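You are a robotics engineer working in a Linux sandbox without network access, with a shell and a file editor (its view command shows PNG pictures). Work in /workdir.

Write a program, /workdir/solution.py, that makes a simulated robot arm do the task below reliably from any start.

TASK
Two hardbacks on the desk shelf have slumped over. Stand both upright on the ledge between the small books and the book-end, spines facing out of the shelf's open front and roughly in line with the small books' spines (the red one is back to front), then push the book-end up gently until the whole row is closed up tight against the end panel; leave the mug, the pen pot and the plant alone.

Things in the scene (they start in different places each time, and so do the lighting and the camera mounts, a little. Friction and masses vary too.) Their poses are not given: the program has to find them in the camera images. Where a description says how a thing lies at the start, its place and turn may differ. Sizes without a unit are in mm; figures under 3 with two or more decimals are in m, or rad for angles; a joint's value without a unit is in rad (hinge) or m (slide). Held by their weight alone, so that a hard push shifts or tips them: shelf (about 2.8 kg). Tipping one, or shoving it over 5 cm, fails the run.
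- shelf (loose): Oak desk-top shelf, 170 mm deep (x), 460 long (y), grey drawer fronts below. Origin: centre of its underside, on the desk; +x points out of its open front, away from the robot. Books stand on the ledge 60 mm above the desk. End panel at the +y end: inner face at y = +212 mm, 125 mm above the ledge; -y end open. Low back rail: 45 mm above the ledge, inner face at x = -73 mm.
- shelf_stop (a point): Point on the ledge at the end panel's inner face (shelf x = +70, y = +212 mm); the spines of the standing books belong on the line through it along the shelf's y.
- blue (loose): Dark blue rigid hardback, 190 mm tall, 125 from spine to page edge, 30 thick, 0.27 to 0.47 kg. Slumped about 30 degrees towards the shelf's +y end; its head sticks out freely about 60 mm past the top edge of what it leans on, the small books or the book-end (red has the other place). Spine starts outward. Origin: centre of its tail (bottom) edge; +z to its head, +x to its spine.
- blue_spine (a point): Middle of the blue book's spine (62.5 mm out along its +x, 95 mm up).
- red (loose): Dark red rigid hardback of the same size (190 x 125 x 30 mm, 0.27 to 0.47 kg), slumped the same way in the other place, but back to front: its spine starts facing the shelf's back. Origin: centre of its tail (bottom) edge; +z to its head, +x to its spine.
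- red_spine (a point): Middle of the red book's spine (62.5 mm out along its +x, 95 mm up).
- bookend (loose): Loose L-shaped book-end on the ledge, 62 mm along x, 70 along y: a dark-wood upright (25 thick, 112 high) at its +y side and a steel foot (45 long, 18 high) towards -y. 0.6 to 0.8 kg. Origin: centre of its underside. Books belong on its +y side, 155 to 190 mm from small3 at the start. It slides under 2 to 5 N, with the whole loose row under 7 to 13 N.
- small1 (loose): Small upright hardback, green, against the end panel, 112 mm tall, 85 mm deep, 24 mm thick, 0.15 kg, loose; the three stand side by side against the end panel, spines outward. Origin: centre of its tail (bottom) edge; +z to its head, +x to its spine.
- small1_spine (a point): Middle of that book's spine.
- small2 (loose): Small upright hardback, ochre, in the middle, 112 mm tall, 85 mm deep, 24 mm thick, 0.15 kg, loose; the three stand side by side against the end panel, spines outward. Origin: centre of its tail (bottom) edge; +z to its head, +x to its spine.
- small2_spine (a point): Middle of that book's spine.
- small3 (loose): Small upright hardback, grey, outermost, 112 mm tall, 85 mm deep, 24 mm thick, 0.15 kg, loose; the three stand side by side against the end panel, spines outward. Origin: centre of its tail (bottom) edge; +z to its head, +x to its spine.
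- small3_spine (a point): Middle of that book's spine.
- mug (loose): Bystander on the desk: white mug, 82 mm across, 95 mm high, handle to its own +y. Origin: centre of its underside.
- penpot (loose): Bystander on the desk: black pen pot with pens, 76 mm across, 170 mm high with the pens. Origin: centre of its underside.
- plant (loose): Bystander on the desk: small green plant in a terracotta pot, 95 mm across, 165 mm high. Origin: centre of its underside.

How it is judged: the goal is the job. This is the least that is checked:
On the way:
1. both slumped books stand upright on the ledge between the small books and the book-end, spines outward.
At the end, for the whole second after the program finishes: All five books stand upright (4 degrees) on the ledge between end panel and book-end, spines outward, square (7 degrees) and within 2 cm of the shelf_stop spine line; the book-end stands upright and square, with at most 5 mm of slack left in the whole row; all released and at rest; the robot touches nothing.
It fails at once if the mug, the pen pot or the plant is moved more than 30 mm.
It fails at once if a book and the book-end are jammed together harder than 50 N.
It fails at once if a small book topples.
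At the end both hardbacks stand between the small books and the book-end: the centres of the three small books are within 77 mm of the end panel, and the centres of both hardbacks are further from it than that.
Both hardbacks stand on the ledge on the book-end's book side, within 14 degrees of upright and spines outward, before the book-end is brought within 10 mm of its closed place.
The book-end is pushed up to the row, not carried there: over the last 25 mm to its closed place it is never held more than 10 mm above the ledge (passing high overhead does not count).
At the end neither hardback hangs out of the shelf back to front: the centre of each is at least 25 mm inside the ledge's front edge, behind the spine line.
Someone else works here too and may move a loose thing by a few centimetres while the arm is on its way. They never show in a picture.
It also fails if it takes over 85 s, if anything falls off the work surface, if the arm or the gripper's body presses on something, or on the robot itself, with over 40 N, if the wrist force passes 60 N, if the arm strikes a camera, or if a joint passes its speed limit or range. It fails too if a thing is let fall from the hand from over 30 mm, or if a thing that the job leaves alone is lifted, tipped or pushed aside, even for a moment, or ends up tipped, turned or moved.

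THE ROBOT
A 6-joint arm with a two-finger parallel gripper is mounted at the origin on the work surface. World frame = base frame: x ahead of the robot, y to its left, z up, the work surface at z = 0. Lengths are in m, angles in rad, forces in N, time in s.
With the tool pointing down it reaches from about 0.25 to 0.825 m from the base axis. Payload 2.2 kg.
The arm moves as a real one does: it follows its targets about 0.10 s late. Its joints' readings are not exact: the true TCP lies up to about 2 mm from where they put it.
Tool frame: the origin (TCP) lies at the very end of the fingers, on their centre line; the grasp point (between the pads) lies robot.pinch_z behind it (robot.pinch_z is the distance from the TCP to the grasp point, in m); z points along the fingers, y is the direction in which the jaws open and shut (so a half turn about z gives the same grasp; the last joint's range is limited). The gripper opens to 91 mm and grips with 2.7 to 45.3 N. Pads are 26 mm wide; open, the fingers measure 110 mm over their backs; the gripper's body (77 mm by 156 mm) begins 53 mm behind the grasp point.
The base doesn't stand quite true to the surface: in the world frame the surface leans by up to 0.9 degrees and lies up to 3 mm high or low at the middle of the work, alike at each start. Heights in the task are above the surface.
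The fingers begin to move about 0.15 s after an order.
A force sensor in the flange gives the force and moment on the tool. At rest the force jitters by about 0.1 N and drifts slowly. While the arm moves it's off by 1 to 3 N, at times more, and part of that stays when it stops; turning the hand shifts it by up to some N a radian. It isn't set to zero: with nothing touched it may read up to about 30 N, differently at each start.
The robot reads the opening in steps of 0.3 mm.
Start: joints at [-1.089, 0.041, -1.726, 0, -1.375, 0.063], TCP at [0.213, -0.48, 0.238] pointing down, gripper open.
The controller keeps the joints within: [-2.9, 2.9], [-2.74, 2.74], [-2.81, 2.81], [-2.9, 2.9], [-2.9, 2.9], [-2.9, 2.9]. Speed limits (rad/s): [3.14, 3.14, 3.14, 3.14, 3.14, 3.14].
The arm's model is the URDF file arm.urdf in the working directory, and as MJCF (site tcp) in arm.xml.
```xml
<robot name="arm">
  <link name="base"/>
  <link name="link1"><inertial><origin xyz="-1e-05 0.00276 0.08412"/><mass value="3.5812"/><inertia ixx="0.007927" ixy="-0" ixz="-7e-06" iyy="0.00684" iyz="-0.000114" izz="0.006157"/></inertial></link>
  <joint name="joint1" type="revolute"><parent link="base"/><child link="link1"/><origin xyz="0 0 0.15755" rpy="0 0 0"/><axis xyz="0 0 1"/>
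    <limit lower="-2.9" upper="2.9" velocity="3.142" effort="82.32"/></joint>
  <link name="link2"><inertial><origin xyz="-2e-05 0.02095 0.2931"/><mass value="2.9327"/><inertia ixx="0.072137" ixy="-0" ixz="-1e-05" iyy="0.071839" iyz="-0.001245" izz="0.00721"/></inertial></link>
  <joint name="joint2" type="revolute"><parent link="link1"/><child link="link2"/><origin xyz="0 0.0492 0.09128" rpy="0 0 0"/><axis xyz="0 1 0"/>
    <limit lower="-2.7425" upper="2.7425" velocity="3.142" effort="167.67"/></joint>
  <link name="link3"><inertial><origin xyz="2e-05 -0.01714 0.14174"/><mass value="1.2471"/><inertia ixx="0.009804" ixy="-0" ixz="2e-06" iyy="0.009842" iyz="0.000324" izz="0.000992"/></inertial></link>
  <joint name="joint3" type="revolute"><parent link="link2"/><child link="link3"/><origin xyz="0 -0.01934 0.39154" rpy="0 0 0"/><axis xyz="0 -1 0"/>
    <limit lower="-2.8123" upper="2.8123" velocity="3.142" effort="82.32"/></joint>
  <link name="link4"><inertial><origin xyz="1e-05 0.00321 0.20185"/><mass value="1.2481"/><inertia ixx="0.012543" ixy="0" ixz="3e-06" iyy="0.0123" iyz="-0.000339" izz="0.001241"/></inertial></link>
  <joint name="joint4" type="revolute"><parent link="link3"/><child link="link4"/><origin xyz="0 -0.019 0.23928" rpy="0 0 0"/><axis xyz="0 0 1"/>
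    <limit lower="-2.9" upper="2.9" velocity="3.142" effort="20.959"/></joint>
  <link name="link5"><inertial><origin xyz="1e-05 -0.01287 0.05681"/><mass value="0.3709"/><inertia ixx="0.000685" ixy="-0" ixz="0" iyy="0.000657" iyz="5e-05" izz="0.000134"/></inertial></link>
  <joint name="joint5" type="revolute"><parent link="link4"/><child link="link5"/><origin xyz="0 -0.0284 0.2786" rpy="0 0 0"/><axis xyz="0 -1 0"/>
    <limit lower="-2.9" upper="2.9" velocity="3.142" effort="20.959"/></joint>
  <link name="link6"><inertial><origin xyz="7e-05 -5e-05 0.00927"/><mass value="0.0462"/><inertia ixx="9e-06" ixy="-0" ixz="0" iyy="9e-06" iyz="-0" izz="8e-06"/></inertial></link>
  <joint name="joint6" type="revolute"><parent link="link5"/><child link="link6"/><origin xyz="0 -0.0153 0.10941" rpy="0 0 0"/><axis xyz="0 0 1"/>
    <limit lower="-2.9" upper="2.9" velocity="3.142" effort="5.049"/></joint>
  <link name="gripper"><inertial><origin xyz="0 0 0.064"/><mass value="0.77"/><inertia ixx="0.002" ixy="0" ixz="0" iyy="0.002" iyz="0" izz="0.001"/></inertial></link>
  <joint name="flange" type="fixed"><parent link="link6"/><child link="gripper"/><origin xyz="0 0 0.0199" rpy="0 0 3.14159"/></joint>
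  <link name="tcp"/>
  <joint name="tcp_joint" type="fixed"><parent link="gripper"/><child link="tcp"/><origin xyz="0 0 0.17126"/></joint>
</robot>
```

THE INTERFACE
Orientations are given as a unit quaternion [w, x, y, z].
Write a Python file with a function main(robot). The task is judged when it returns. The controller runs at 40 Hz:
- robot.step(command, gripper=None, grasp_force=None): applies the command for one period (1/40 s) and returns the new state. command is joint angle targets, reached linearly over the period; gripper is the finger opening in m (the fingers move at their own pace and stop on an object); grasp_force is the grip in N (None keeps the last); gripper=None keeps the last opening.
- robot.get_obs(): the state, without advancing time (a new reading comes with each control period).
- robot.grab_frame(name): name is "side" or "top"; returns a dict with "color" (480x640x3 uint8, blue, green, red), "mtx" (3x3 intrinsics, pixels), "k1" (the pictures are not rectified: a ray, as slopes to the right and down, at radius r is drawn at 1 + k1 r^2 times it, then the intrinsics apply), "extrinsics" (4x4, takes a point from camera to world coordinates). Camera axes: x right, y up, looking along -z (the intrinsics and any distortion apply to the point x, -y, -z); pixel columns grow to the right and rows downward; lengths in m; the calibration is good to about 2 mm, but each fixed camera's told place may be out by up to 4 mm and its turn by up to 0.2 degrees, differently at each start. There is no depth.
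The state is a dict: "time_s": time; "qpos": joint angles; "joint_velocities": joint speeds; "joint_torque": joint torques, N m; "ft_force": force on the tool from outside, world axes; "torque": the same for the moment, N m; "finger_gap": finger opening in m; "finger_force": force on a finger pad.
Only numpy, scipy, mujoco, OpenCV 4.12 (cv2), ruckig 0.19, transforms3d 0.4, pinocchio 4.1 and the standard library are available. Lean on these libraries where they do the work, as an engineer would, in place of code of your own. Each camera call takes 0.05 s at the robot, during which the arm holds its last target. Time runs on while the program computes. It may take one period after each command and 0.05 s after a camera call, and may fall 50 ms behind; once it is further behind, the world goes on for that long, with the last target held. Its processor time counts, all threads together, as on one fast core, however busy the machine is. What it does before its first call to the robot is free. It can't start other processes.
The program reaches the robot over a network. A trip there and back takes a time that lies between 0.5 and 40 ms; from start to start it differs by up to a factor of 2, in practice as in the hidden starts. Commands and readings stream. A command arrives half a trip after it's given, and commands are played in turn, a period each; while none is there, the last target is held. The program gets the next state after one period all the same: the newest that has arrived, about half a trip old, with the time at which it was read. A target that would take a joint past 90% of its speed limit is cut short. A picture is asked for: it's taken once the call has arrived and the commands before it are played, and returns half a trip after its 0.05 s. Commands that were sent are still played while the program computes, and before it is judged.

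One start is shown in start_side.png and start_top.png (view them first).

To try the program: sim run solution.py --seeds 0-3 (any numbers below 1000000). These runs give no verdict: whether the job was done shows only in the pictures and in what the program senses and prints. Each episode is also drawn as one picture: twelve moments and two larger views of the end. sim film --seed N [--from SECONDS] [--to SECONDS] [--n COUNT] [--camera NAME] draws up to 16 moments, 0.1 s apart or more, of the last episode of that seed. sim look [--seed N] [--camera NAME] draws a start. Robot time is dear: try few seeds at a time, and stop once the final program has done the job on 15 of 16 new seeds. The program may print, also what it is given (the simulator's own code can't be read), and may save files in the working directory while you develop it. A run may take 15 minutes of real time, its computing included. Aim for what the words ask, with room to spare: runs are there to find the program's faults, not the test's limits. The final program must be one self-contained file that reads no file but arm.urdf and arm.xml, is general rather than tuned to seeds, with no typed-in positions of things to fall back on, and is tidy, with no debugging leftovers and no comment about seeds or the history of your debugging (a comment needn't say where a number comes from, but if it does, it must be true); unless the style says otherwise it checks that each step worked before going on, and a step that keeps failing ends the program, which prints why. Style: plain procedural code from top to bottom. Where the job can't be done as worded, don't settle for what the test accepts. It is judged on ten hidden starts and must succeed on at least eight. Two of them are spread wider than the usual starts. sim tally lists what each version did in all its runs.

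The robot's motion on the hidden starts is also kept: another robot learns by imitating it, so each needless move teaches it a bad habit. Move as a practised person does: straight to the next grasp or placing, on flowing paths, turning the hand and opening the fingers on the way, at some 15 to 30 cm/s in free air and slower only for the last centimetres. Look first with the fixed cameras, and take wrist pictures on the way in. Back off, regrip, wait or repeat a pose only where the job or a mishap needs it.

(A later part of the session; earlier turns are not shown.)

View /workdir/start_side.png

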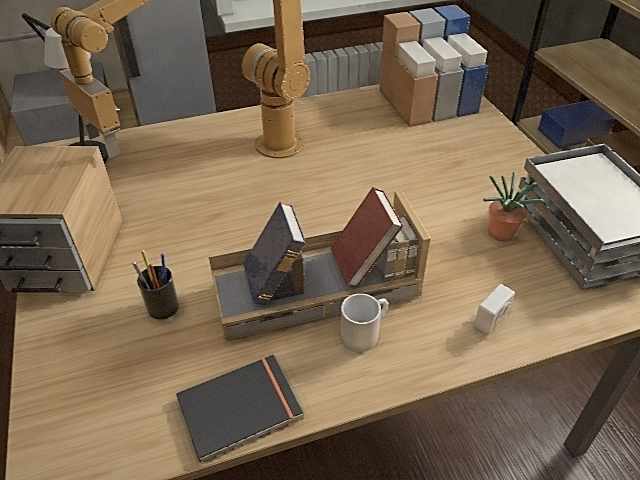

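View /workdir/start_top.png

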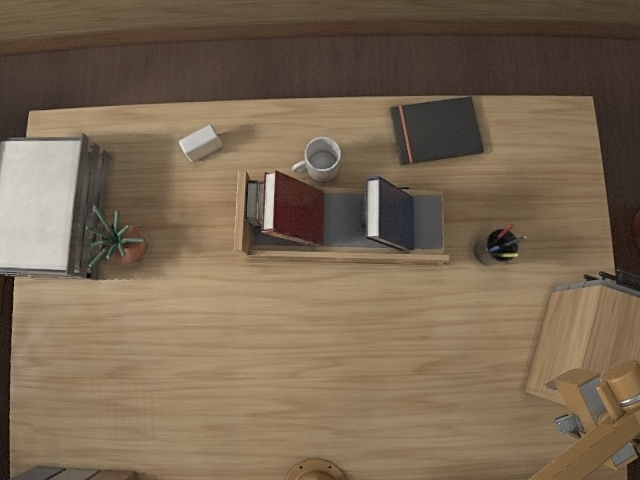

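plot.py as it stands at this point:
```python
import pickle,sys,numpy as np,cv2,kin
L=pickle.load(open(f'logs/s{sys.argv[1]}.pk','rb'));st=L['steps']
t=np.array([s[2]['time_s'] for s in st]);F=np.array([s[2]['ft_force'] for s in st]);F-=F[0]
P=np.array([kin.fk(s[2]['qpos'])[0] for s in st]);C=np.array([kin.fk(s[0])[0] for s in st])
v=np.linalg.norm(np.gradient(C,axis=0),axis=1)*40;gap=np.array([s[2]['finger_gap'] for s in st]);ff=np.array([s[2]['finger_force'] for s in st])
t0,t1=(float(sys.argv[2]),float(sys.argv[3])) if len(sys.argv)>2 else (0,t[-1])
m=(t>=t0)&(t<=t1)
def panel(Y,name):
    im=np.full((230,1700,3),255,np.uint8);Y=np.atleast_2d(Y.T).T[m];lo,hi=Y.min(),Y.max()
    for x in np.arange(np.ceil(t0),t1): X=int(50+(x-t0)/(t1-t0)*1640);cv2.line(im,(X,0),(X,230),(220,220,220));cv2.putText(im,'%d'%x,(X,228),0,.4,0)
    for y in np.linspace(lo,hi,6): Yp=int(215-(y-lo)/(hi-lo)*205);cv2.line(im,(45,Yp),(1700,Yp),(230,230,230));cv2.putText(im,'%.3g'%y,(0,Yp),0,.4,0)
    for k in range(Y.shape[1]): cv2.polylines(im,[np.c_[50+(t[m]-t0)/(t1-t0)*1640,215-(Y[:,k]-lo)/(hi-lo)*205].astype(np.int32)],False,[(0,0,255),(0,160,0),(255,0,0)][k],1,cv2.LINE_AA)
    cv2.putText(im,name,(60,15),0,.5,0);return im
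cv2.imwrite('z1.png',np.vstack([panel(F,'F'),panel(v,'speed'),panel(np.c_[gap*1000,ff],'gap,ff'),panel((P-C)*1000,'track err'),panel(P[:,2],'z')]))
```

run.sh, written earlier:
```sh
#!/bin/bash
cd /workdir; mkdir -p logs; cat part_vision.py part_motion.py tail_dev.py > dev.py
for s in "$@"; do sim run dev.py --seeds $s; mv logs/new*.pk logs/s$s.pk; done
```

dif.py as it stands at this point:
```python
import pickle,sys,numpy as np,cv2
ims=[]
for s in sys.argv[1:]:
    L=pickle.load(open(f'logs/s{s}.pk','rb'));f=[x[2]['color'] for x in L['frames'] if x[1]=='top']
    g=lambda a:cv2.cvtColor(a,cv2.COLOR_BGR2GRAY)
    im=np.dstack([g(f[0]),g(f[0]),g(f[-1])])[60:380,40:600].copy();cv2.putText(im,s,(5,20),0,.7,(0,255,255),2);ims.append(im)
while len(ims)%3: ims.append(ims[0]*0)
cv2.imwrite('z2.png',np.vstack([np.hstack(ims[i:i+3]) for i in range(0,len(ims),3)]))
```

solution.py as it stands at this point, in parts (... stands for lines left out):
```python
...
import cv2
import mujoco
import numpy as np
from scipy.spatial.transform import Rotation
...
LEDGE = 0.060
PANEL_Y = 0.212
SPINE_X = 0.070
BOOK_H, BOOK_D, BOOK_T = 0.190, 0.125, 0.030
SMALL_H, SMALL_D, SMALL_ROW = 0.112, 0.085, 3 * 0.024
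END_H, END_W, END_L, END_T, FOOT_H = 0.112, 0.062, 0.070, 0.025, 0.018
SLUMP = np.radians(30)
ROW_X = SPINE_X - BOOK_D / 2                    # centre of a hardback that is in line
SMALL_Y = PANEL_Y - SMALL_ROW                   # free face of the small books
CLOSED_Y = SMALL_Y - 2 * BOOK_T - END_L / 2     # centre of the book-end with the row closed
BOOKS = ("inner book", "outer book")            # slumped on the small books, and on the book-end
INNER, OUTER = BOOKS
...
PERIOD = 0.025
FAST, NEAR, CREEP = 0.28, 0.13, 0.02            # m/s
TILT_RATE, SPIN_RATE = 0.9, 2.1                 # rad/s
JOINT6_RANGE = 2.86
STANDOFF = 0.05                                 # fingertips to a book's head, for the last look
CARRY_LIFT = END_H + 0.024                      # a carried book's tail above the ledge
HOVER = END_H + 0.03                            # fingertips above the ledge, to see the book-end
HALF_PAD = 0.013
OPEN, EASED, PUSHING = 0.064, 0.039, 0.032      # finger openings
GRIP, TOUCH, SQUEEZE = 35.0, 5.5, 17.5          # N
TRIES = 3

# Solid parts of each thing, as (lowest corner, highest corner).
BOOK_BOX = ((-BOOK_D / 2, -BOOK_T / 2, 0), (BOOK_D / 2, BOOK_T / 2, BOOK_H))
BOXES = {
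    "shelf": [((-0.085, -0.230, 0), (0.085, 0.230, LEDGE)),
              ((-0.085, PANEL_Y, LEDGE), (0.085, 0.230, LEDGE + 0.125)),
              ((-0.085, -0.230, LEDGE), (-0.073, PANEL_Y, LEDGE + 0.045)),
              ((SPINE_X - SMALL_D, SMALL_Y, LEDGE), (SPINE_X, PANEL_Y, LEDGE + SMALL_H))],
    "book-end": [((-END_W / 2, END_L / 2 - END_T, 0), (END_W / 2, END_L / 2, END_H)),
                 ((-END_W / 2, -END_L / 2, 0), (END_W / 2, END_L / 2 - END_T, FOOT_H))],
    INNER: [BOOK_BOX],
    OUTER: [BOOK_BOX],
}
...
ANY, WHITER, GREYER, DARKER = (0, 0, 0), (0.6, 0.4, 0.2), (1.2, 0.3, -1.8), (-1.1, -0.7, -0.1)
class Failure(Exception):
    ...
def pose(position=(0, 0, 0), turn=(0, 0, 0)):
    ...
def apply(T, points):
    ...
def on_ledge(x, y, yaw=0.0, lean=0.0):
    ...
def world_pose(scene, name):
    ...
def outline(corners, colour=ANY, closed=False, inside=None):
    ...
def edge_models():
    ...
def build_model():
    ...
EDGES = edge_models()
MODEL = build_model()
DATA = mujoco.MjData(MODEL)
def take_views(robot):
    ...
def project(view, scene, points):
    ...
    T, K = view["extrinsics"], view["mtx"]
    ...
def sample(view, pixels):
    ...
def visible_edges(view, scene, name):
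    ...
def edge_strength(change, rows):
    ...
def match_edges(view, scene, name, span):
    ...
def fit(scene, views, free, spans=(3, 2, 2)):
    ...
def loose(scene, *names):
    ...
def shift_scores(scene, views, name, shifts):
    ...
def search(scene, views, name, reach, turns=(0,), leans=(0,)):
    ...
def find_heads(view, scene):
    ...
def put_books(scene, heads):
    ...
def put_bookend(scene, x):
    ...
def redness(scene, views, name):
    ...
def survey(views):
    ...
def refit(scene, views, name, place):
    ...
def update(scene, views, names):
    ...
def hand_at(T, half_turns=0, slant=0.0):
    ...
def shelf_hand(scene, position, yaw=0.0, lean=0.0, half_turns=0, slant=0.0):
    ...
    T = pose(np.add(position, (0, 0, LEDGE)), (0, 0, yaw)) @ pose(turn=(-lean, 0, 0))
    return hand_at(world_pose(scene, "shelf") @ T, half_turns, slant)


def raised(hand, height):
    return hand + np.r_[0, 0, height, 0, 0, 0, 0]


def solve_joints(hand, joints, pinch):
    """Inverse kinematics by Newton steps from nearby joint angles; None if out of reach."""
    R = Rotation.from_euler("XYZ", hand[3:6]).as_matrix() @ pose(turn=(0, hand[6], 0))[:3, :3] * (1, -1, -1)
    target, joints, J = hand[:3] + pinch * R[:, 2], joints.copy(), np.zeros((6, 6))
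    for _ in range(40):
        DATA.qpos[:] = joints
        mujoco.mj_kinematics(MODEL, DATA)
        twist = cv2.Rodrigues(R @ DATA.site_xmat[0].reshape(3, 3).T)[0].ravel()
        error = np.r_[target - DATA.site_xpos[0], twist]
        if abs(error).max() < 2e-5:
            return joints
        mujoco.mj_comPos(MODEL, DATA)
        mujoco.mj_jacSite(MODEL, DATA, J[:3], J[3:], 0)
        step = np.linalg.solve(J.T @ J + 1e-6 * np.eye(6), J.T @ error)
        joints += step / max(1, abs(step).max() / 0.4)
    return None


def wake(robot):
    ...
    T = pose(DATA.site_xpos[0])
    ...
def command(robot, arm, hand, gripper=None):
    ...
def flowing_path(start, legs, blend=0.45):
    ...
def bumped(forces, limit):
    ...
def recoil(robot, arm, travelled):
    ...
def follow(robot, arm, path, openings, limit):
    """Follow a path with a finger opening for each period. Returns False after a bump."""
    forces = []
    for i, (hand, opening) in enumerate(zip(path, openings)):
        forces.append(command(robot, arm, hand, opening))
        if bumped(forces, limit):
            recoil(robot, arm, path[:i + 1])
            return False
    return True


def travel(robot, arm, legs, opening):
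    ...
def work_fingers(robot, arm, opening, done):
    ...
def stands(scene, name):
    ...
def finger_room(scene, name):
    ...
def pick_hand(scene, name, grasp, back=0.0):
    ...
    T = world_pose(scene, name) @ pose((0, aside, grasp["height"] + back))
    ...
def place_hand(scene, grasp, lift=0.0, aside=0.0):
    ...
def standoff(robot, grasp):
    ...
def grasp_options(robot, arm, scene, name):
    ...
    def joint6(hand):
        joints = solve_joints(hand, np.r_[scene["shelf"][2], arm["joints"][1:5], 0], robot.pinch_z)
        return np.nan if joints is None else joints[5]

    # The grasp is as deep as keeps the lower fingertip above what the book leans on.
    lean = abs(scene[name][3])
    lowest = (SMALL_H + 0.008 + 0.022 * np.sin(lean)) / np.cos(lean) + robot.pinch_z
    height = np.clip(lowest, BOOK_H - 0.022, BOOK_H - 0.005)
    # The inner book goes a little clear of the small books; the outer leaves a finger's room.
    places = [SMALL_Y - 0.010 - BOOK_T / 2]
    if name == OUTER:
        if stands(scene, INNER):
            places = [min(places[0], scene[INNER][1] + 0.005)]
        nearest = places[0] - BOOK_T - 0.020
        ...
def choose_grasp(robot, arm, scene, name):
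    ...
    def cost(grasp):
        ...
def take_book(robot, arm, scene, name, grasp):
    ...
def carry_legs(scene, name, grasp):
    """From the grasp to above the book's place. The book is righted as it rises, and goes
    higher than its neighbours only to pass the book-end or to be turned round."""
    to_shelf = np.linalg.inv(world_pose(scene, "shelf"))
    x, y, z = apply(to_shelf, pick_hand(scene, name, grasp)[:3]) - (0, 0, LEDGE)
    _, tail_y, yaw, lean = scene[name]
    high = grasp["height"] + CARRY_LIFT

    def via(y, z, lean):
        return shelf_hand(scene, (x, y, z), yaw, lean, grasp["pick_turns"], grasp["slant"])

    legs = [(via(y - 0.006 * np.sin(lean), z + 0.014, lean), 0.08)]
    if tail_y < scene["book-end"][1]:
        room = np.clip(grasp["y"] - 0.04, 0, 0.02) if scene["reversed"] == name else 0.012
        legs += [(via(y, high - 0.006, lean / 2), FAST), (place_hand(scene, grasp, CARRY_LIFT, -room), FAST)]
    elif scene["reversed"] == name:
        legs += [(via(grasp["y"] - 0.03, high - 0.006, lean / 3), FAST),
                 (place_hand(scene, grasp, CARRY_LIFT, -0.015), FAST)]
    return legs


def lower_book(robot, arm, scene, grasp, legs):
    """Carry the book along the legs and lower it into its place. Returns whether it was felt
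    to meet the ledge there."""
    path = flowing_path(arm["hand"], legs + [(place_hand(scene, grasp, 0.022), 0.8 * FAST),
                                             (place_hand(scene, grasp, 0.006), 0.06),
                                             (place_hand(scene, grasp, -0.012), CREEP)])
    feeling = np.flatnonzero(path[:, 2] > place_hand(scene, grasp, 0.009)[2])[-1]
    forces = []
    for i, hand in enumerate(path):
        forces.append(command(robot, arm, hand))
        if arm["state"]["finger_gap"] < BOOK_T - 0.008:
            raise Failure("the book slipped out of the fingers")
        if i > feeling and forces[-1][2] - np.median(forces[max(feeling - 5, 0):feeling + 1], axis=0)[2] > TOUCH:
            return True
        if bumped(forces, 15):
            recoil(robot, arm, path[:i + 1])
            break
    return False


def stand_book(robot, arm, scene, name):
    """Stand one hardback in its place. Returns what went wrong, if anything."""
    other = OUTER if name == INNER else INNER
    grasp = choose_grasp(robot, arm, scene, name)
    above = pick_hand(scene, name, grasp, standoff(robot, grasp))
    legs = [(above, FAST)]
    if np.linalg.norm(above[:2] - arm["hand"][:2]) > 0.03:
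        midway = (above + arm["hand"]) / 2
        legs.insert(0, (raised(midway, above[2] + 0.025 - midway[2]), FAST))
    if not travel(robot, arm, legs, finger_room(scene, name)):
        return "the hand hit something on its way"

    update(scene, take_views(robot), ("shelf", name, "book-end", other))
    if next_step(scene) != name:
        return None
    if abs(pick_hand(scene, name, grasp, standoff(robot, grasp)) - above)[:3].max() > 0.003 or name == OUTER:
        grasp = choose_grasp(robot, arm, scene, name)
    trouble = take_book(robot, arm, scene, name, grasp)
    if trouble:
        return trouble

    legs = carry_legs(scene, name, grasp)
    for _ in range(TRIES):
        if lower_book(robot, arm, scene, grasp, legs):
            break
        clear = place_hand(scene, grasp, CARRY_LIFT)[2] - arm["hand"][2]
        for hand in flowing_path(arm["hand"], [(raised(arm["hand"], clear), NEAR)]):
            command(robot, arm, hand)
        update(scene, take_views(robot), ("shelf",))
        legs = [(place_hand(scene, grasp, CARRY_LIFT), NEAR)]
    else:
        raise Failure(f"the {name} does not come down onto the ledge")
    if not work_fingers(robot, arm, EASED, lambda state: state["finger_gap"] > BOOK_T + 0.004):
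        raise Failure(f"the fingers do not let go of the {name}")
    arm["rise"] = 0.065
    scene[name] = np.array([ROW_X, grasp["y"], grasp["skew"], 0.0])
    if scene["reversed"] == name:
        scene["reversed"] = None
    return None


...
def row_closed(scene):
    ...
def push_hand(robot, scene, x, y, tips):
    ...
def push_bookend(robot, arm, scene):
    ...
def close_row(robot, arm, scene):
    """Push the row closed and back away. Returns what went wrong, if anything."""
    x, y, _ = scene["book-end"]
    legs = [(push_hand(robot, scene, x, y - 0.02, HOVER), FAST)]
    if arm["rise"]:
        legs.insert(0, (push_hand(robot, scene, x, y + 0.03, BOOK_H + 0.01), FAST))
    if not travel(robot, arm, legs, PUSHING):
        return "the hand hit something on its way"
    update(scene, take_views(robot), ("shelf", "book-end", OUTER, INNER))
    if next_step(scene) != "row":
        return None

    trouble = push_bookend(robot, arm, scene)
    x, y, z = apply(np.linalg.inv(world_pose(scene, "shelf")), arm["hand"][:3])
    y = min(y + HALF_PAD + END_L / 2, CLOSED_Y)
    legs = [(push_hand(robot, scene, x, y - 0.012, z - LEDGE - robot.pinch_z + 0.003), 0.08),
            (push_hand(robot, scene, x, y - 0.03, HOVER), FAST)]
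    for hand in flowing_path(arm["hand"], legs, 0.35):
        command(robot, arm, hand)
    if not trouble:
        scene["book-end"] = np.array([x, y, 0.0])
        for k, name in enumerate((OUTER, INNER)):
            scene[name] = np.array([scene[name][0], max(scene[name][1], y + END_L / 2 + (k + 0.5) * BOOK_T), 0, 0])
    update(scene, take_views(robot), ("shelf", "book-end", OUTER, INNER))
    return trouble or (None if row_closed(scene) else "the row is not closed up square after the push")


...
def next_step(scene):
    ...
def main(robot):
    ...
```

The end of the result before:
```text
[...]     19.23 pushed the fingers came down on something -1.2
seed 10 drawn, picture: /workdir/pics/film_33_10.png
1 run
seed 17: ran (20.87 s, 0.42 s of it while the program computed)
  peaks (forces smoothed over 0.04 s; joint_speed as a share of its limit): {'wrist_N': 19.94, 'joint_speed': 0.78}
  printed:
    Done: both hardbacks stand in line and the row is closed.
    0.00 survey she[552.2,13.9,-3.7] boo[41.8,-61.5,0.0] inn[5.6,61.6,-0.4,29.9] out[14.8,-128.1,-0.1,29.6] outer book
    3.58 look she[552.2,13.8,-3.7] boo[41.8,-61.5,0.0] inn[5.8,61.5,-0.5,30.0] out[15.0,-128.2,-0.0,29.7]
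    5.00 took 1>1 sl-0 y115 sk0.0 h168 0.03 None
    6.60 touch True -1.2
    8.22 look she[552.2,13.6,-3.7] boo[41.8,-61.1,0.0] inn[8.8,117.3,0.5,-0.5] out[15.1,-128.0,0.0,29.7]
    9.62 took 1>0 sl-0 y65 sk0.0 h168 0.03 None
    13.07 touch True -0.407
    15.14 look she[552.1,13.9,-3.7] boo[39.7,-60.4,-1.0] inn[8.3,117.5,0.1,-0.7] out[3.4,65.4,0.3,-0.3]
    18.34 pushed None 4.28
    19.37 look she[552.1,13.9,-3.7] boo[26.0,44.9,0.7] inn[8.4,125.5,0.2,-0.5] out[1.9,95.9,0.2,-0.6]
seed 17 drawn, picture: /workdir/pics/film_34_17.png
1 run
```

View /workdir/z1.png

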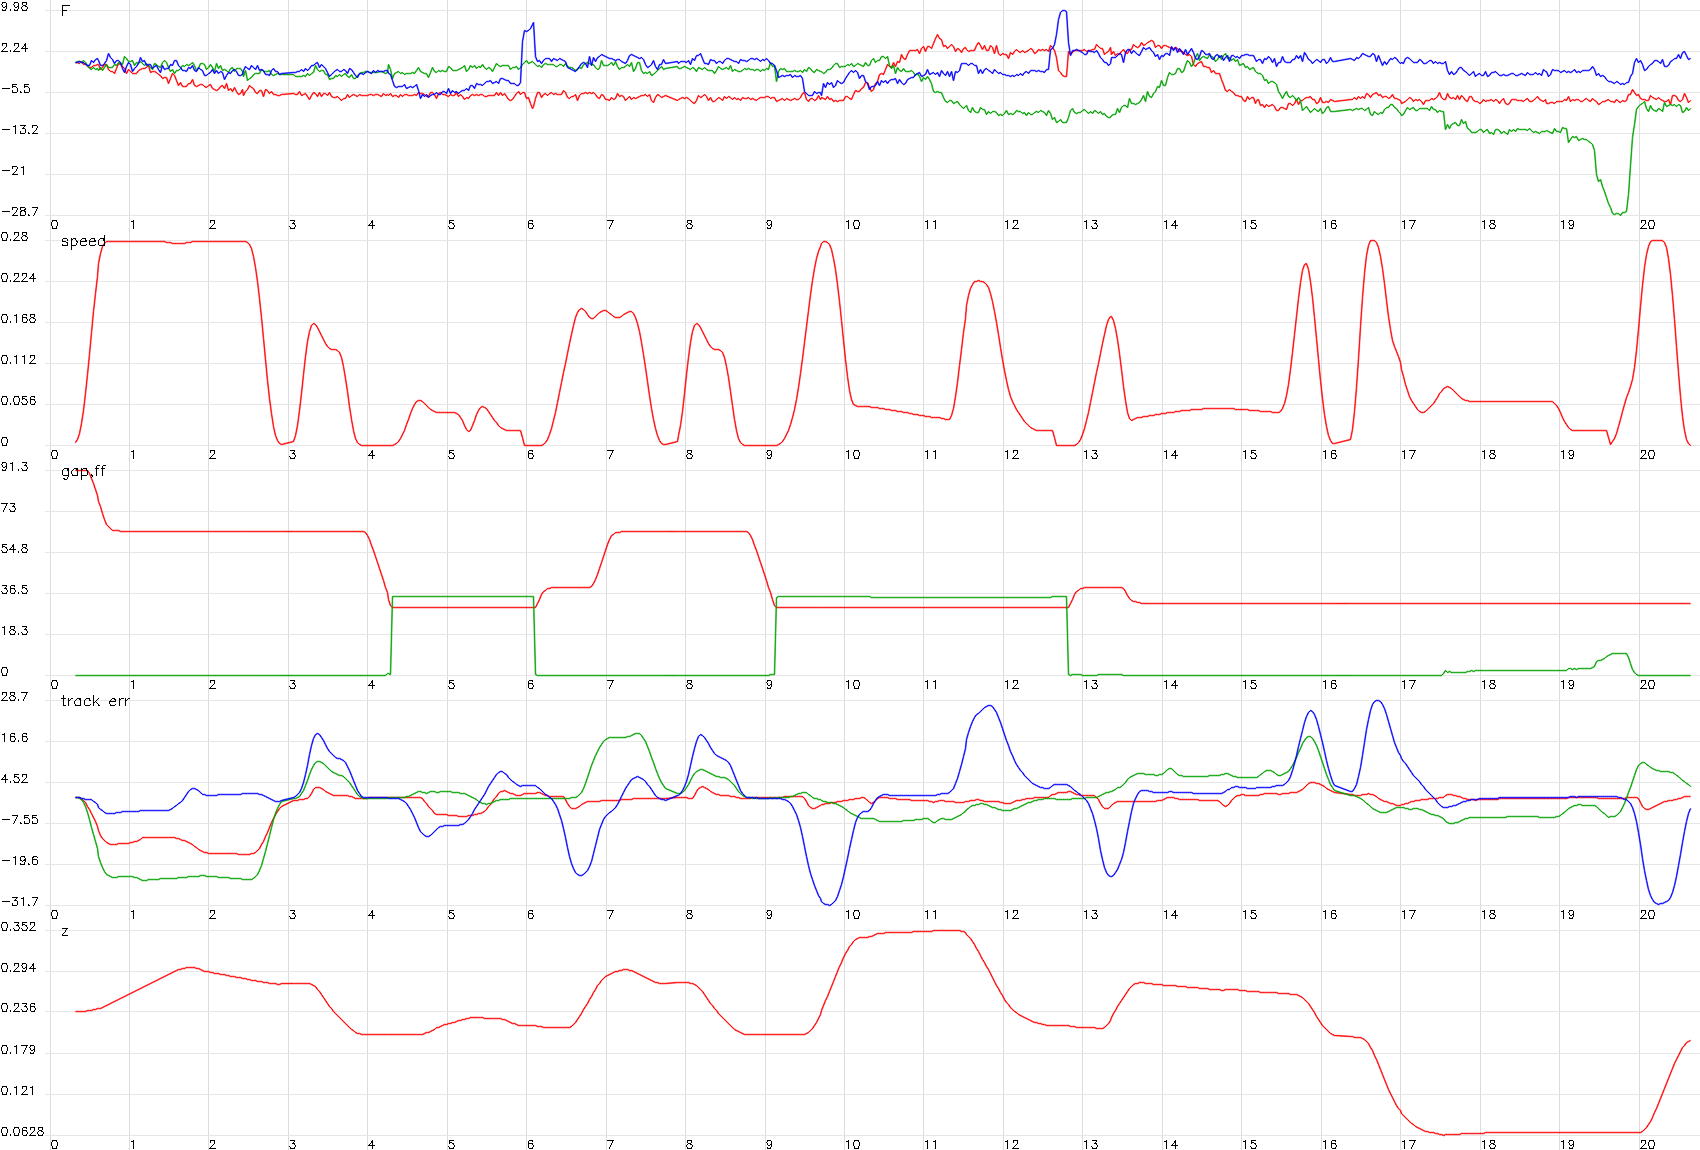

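```bash
cd /workdir; python3 plot.py 10 15 21
```

View /workdir/z1.png

View /workdir/pics/film_33_10.png

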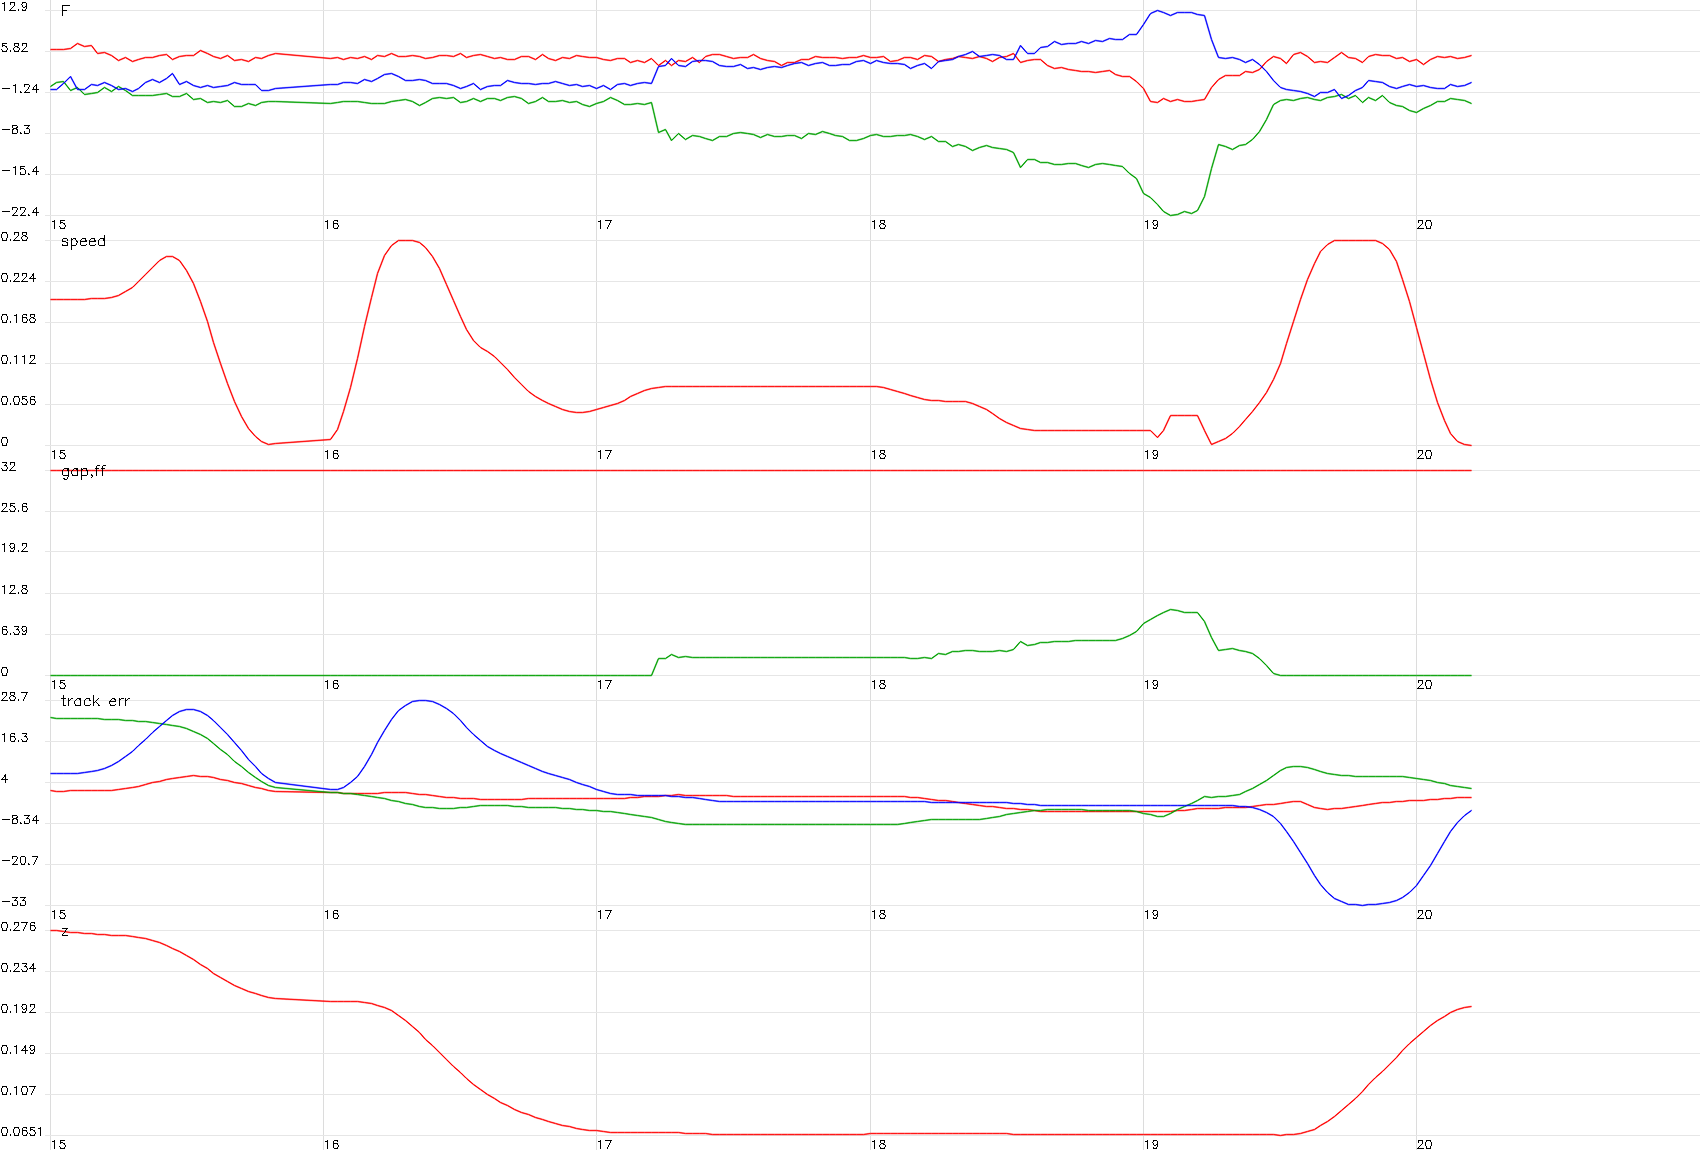

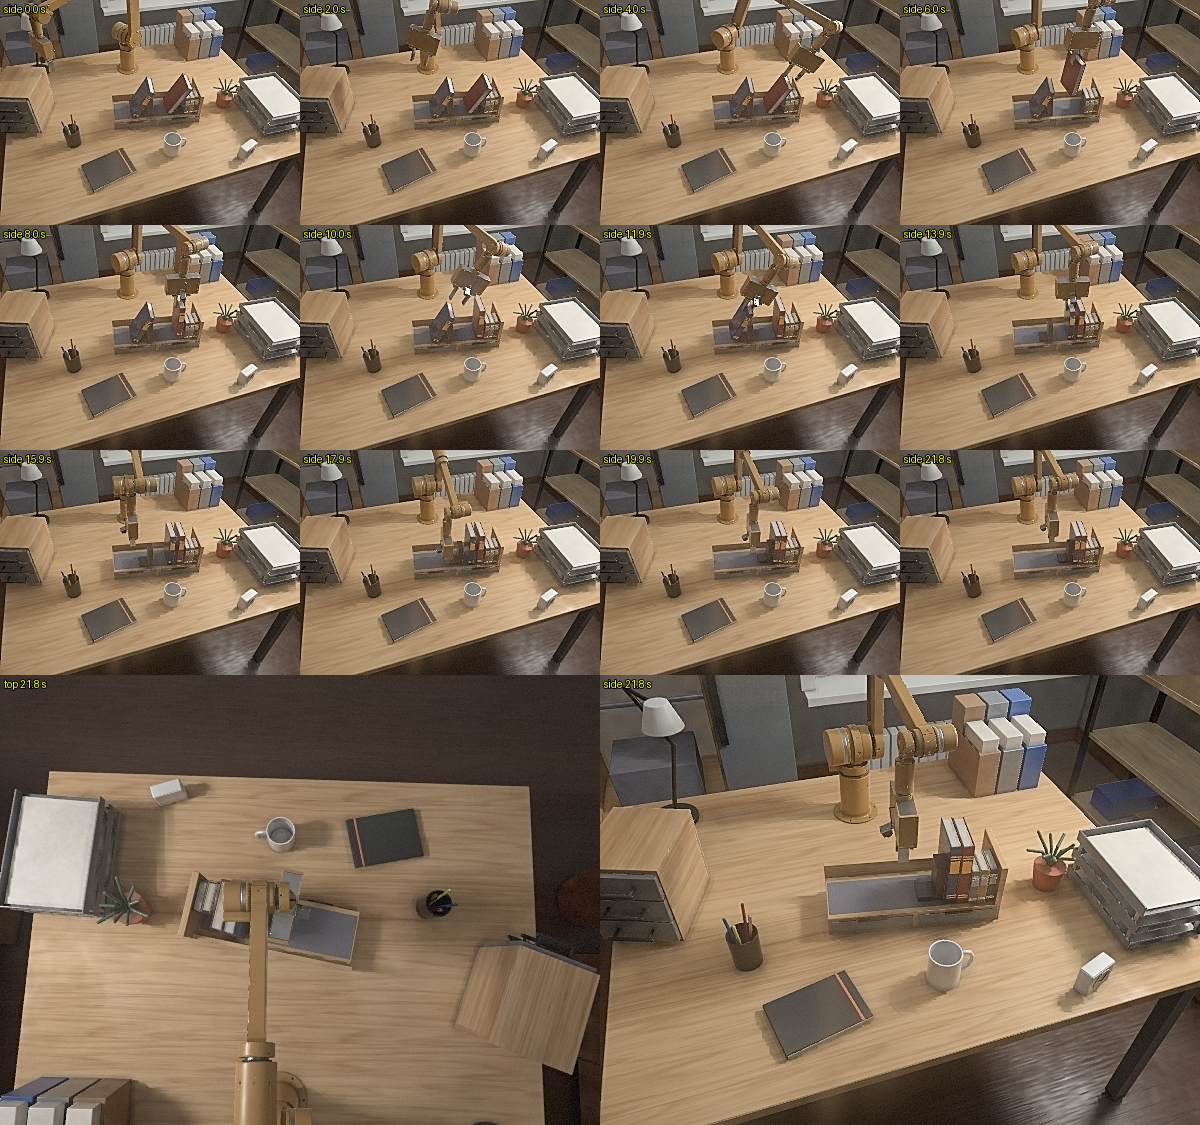

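```bash
cd /workdir; python3 - <<'E'
s=open('solution.py').read()
def rep(a,b):
    global s
    assert s.count(a)==1,(a,s.count(a)); s=s.replace(a,b)
rep('''    forces = []
    for i, hand in enumerate(path):
        forces.append(command(robot, arm, hand))
        load = forces[-1] - np.median(forces[:12], axis=0)
        if load[2] > 12:
            recoil(robot, arm, path[:i + 1])
            return "the fingers came down on something"
        if -load @ along > SQUEEZE:
            break
''','''    forces, relief = [], 0.0
    for i, hand in enumerate(path):
        forces.append(command(robot, arm, raised(hand, relief)))
        load = forces[-1] - np.median(forces[:12], axis=0)
        push, press = -load @ along, load[2]
        if press > 10 + max(push, 0):
            recoil(robot, arm, path[:i + 1])
            return "the fingers came down on something"
        if push > SQUEEZE:
            break
        # Pressing the foot down would add to its friction, so the fingertips give upwards.
        relief = min(relief + 1e-4 * np.clip(press - 2.5, 0, 3), 0.003)
''')
rep('''    legs = [(push_hand(robot, scene, x, y - 0.02, HOVER), FAST)]
    if arm["rise"]:
        legs.insert(0, (push_hand(robot, scene, x, y + 0.03, BOOK_H + 0.01), FAST))
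''','''    hover = push_hand(robot, scene, x, y - 0.02, HOVER)
    legs = [(hover, FAST)]
    if arm["rise"]:
        legs.insert(0, (partway(arm["hand"], hover, 0.6, hover[2] + BOOK_H + 0.015 - HOVER), FAST))
''')
rep('''        midway = (above + arm["hand"]) / 2
        legs.insert(0, (raised(midway, above[2] + 0.025 - midway[2]), FAST))
''','''        legs.insert(0, (partway(arm["hand"], above, 0.5, above[2] + 0.025), FAST))
''')
rep('''def solve_joints(''','''def partway(start, end, share, z):
    """A waypoint this share of the way from one hand to another, at height z."""
    hand = start + share * (end - start)
    return raised(hand, z - hand[2])


def solve_joints(''')
open('solution.py','w').write(s)
E
cat > clr.py <<'E'
import sys,pickle,numpy as np,mujoco,kin,solution as S
xml='<mujoco><worldbody>'
B=dict(S.BOXES);B['body']=[((-.0385,-.078,-.171),(.0385,.078,-.0645)),((-.085,-.025,-.14),(-.03,.025,-.075))]
B['f1']=B['f2']=[((-.013,-.00475,-.0645),(.013,.00475,0))]
for n,bs in B.items():
    xml+=f'<body name="{n}" mocap="true">'+''.join('<geom type="box" pos="%f %f %f" size="%f %f %f"/>'%(*(np.add(l,h)/2),*(np.subtract(h,l)/2)) for l,h in bs)+'</body>'
m=mujoco.MjModel.from_xml_string(xml+'</worldbody></mujoco>');d=mujoco.MjData(m)
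def put(n,T): i=m.body(n).mocapid[0];d.mocap_pos[i]=T[:3,3];mujoco.mju_mat2Quat(d.mocap_quat[i],T[:3,:3].ravel())
G=lambda n:range(m.body(n).geomadr[0],m.body(n).geomadr[0]+m.body(n).geomnum[0])
for s in sys.argv[1:]:
    L=pickle.load(open(f'logs/s{s}.pk','rb'));ev=list(L['ev']);held=None;res={};ph=0;k=0;t0=0
    for i,(q,g,o) in enumerate(L['steps']):
        while ev and ev[0][0]<=i:
            a=ev.pop(0)[2]
            if a[0] in('survey','look'): sc=dict(a[1])
            if a[0]=='took': held=S.BOOKS[k%2];gr=a[1];ph+=1;t0=i
            if a[0]=='touch': sc[held]=np.array([S.ROW_X,gr['y'],gr['skew'],0]);held=None;k+=1;ph+=1;t0=i
        p,R=kin.fk(o['qpos']);T=np.eye(4);T[:3,:3]=R;T[:3,3]=p
        for n in S.BOXES: put(n,S.world_pose(sc,n))
        put('body',T)
        for n,sg in(('f1',1),('f2',-1)): put(n,T@S.pose((0,sg*(o['finger_gap']/2+.00475),0)))
        if held: put(held,T@S.pose((0,0,-.0115),(np.pi,0,0))@S.pose(turn=(0,-gr['slant'],0))@S.pose((0,0,-gr['height'])))
        mujoco.mj_kinematics(m,d)
        for a in ['body','f1','f2']+([held] if held else []):
            for b in S.BOXES:
                if b==a or(b==held and a!='body'):continue
                if a[0]=='f' and not held and b in S.BOOKS and(o['finger_gap']<.038 and i-t0<20 or g==0.0):continue
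                if a[0]=='f' and b=='book-end' and ph==4:continue
                for j,gb in enumerate(G(b)):
                    if a==held and(b=='shelf' and j==0 or i-t0<16):continue
                    dist=min(mujoco.mj_geomDistance(m,d,ga,gb,.05,None) for ga in G(a))
                    key=(ph,'fing' if a[0]=='f' else 'held' if a==held else a,['ledge','panel','rail','small'][j] if b=='shelf' else b[:5])
                    if dist<res.get(key,(.025,))[0]: res[key]=(dist,o['time_s'])
    print(s,'; '.join('%d %s-%s %.0f@%.1f'%(*k,v[0]*1e3,v[1]) for k,v in sorted(res.items())))
E
python3 clr.py 6 10 17
```

```text
6 0 body-inner 0@3.8; 0 fing-inner 0@3.8; 0 fing-panel 0@3.8; 0 fing-small 0@3.8; 1 body-inner 0@4.5; 1 fing-small 0@4.5; 1 held-rail 0@4.8; 1 held-small 0@4.7; 2 body-inner 0@6.3; 2 body-outer 0@8.6; 2 fing-book- 0@8.9; 2 fing-inner 0@6.3; 2 fing-outer 0@8.4; 3 body-inner 0@9.2; 3 body-outer 0@9.2; 3 fing-book- 0@9.4; 3 held-book- 0@9.7; 3 held-rail 0@9.6; 4 body-book- -40@18.5; 4 body-inner 18@13.2; 4 body-outer -46@19.8; 4 fing-ledge 0@16.9; 4 fing-outer -16@19.8
10 0 body-inner 0@4.4; 0 fing-inner 13@4.4; 0 fing-panel 0@4.3; 0 fing-small 0@4.5; 1 body-inner 0@5.8; 1 fing-small 0@5.0; 1 held-outer 0@6.3; 1 held-rail 0@5.4; 1 held-small 0@5.4; 2 body-inner 0@8.5; 2 body-outer 0@10.9; 2 fing-book- 0@11.2; 2 fing-inner 0@8.8; 2 fing-outer 0@10.7; 2 fing-small 0@8.9; 3 body-inner 0@11.6; 3 body-outer 0@11.6; 3 fing-book- 0@11.9; 3 fing-inner 0@13.6; 3 held-book- 0@11.9; 3 held-inner 0@12.9; 3 held-rail 0@11.8; 4 body-book- -42@18.2; 4 body-inner 0@14.2; 4 body-outer 0@14.0; 4 fing-inner 0@14.3; 4 fing-ledge 0@16.6; 4 fing-outer 0@14.1
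17 0 body-inner 0@4.5; 0 fing-inner 0@3.4; 0 fing-panel 0@4.5; 0 fing-small 0@4.3; 1 body-inner 0@5.2; 1 fing-small 0@5.4; 1 held-rail 0@5.4; 1 held-small 0@5.7; 2 body-inner 0@6.6; 2 body-outer 0@9.1; 2 fing-book- 0@9.0; 2 fing-inner 0@7.1; 2 fing-outer 0@8.9; 3 body-inner 0@9.8; 3 body-outer 0@9.6; 3 fing-book- 21@9.9; 3 fing-inner 0@12.6; 3 held-book- 0@10.2; 3 held-inner 0@11.4; 3 held-rail 0@10.1; 4 body-book- -40@17.3; 4 body-inner 0@13.6; 4 body-outer 0@13.4; 4 fing-inner 0@13.4; 4 fing-ledge 0@16.0; 4 fing-outer 0@13.4
```

```bash
cd /workdir; python3 - <<'E'
s=open('clr.py').read()
s=s.replace("mujoco.mj_geomDistance(m,d,ga,gb,.05,None)","sat(ga,gb)")
s=s.replace("for s in sys.argv","""def sat(a,b):
    t=d.geom_xpos[b]-d.geom_xpos[a]
    if np.linalg.norm(t)>m.geom_rbound[a]+m.geom_rbound[b]+.03: return 1
    A,B=d.geom_xmat[a].reshape(3,3).T,d.geom_xmat[b].reshape(3,3).T
    ax=np.vstack([A,B,np.cross(A[:,None],B[None]).reshape(9,3)]);n=np.linalg.norm(ax,axis=1);ax=ax[n>1e-3]/n[n>1e-3,None]
    return (abs(ax@t)-abs(ax@A.T)@m.geom_size[a]-abs(ax@B.T)@m.geom_size[b]).max()
for s in sys.argv""")
s=s.replace("sc=dict(a[1])","sc=dict(a[1]);ph+=ph>=4")
s=s.replace("if a[0]=='f' and b=='book-end' and ph==4:continue","if ph>4 and b!='shelf':continue")
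open('clr.py','w').write(s)
E
python3 clr.py 6 10 17
```

```text
6 0 fing-inner 12@3.8; 0 fing-small 13@4.0; 1 fing-small 21@4.4; 1 held-rail 6@4.9; 1 held-small 10@4.7; 2 body-outer 10@9.1; 2 fing-book- 11@8.8; 2 fing-inner 4@6.3; 2 fing-outer 11@8.3; 3 body-inner 17@12.6; 3 body-outer 11@10.8; 3 fing-book- 18@9.4; 3 held-book- 8@9.6; 3 held-rail 15@12.1; 4 body-inner 16@13.2; 4 body-outer 8@13.2; 4 fing-outer 2@13.4; 5 fing-ledge 5@17.5
10 0 fing-inner 13@4.4; 0 fing-small 13@4.5; 1 fing-small 21@4.9; 1 held-rail 18@8.4; 1 held-small 10@8.4; 2 fing-book- 15@11.1; 2 fing-inner 3@9.0; 2 fing-outer 12@10.8; 3 fing-book- 21@11.5; 3 fing-inner 10@13.8; 3 held-book- 10@11.8; 3 held-inner 19@13.8; 3 held-rail 18@13.7; 4 fing-inner 5@14.6; 4 fing-outer 3@14.4; 5 body-rail 25@19.3; 5 fing-ledge 5@19.5
17 0 fing-inner 13@4.5; 0 fing-small 13@4.6; 1 fing-small 21@5.1; 1 held-rail 16@5.5; 1 held-small 10@6.6; 2 fing-book- 15@9.3; 2 fing-inner 3@7.2; 2 fing-outer 12@9.1; 3 fing-book- 21@9.9; 3 fing-inner 12@13.1; 3 held-book- 9@10.0; 3 held-inner 21@13.1; 3 held-rail 18@13.0; 4 fing-inner 7@13.9; 4 fing-outer 4@13.7; 5 fing-ledge 6@16.6
```

```bash
cd /workdir; python3 - <<'E'
s=open('solution.py').read()
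def rep(a,b):
    global s
    assert s.count(a)==1,(a,s.count(a)); s=s.replace(a,b)
rep("0.064, 0.039, 0.032","0.064, 0.042, 0.032")
rep("BOOK_T - 0.020","BOOK_T - 0.023")
rep('arm["rise"] = 0.065','arm["rise"] = 0.07')
rep("return shelf_hand(scene, (x, y, z), yaw, lean,","return shelf_hand(scene, (max(x, ROW_X), y, z), yaw, lean,")
rep("np.clip(grasp[\"y\"] - 0.04, 0, 0.02)","np.clip(grasp[\"y\"] - 0.04, 0, 0.018)")
open('solution.py','w').write(s)
E
cat > f1.py <<'E'
# beliefs made stale, as if shelf / book / book-end had been moved while the arm was on its way
_s0 = survey
def survey(v):
    sc = _s0(v); sc["shelf"] = sc["shelf"] + (0.025, -0.03, 0.09); return sc
_sb = stand_book
def stand_book(ro, arm, sc, n):
    if n == OUTER: sc[n] = sc[n] + (0.03, 0.015, 0.05, -0.08)
    r = _sb(ro, arm, sc, n)
    if n == OUTER: sc["book-end"] = sc["book-end"] + (-0.025, 0.03, 0.1)
    return r
E
cat > f2.py <<'E'
# a finger aimed onto the inner book's head; the outer book set down 17 mm out of line
_tb = take_book; _n = [0, 0]
def take_book(ro, arm, sc, n, g):
    _n[0] += 1
    if _n[0] == 1: sc = {**sc, n: sc[n] + (0, -0.03, 0, 0)}
    if _n[0] == 3: sc = {**sc, n: sc[n] + (-0.02, 0, 0, 0)}
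    return _tb(ro, arm, sc, n, g)
E
EXTRA=f1.py ./run.sh 7; EXTRA=f2.py ./run.sh 4; python3 plot.py 4
```

View /workdir/z1.png

```text
seed 7: ran (21.5 s, 0.75 s of it while the program computed)
  peaks (forces smoothed over 0.04 s; joint_speed as a share of its limit): {'wrist_N': 19.29, 'joint_speed': 0.66}
  printed:
    Done: both hardbacks stand in line and the row is closed.
    0.00 survey she[493.0,71.0,-7.8] boo[27.0,-69.6,0.0] inn[13.1,60.9,-0.1,29.9] out[15.0,-136.6,0.1,29.7] outer book
    3.47 look she[493.2,71.0,-7.9] boo[27.0,-69.6,0.0] inn[12.7,61.1,-0.0,29.9] out[15.6,-136.6,0.4,29.8]
    5.13 took 0>0 sl0 y115 sk0.0 h168 0.03 None
    6.76 touch True -1.74
    8.36 look she[492.8,70.8,-7.7] boo[27.0,-69.3,0.0] inn[9.5,116.0,0.2,-0.4] out[15.0,-136.3,0.0,29.7]
    10.17 took 0>1 sl0 y62 sk0.0 h168 0.03 None
    13.62 touch True -0.492
    15.47 look she[492.9,71.1,-7.8] boo[29.5,-69.0,-1.7] inn[8.8,116.7,-0.1,-0.7] out[8.6,56.9,0.3,-0.4]
    18.94 pushed None 6.62
    19.99 look she[493.0,71.1,-7.8] boo[25.2,44.4,0.0] inn[8.6,126.5,-0.2,-1.1] out[10.0,94.3,-0.0,-0.3]
seed 7 drawn, picture: /workdir/pics/film_35_7.png
1 run
seed 4: ran (30.15 s, 0.67 s of it while the program computed)
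  peaks (forces smoothed over 0.04 s; joint_speed as a share of its limit): {'wrist_N': 18.92, 'joint_speed': 0.68}
  printed:
    Trouble with the inner book: the fingers hit something on the way to the book.
    Done: both hardbacks stand in line and the row is closed.
    0.00 survey she[519.7,58.9,-12.2] boo[35.8,-57.6,0.0] inn[16.0,61.1,0.2,30.0] out[14.8,-125.0,-0.3,29.9] inner book
    3.54 look she[519.7,58.9,-12.2] boo[35.8,-57.6,0.0] inn[16.1,60.9,0.3,30.2] out[14.6,-125.2,-0.5,30.0]
    4.92 took 0>1 sl0 y115 sk0.0 h168 0.0639 the fingers hit something on the way to the book
    5.47 look she[519.7,58.9,-12.2] boo[35.8,-57.6,0.0] inn[16.3,26.0,0.2,42.2] out[14.9,-124.9,-0.3,29.9]
    7.29 took 0>1 sl0 y115 sk0.0 h185 0.03 None
    10.87 touch True -0.781
    12.54 look she[519.5,58.9,-12.1] boo[35.8,-57.5,0.0] inn[7.3,110.0,0.1,-0.2] out[14.9,-125.1,-0.3,30.0]
    14.02 took 1>1 sl-0 y62 sk0.0 h168 0.03 None
    16.54 touch True -2.5
    18.42 look she[519.7,59.0,-12.2] boo[37.3,-57.5,-1.0] inn[6.8,111.1,-0.1,-0.7] out[28.7,61.7,-0.2,0.5]
    19.96 look she[519.4,59.0,-12.0] boo[36.7,-57.1,-1.3] inn[7.6,111.2,-0.0,-0.7] out[30.0,62.6,0.3,0.3]
    21.18 took 1>1 sl-0 y62 sk0.0 h168 0.03 None
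    22.40 touch True -3.28
    24.27 look she[519.6,59.0,-12.2] boo[37.3,-57.3,-1.2] inn[6.8,111.2,-0.1,-0.8] out[6.2,60.6,-0.4,0.6]
    27.54 pushed None 7.23
    28.59 look she[519.6,59.0,-12.1] boo[23.7,44.4,0.1] inn[7.6,128.5,-0.3,-1.5] out[6.9,95.2,0.7,-0.2]
seed 4 drawn, picture: /workdir/pics/film_36_4.png
1 run
```

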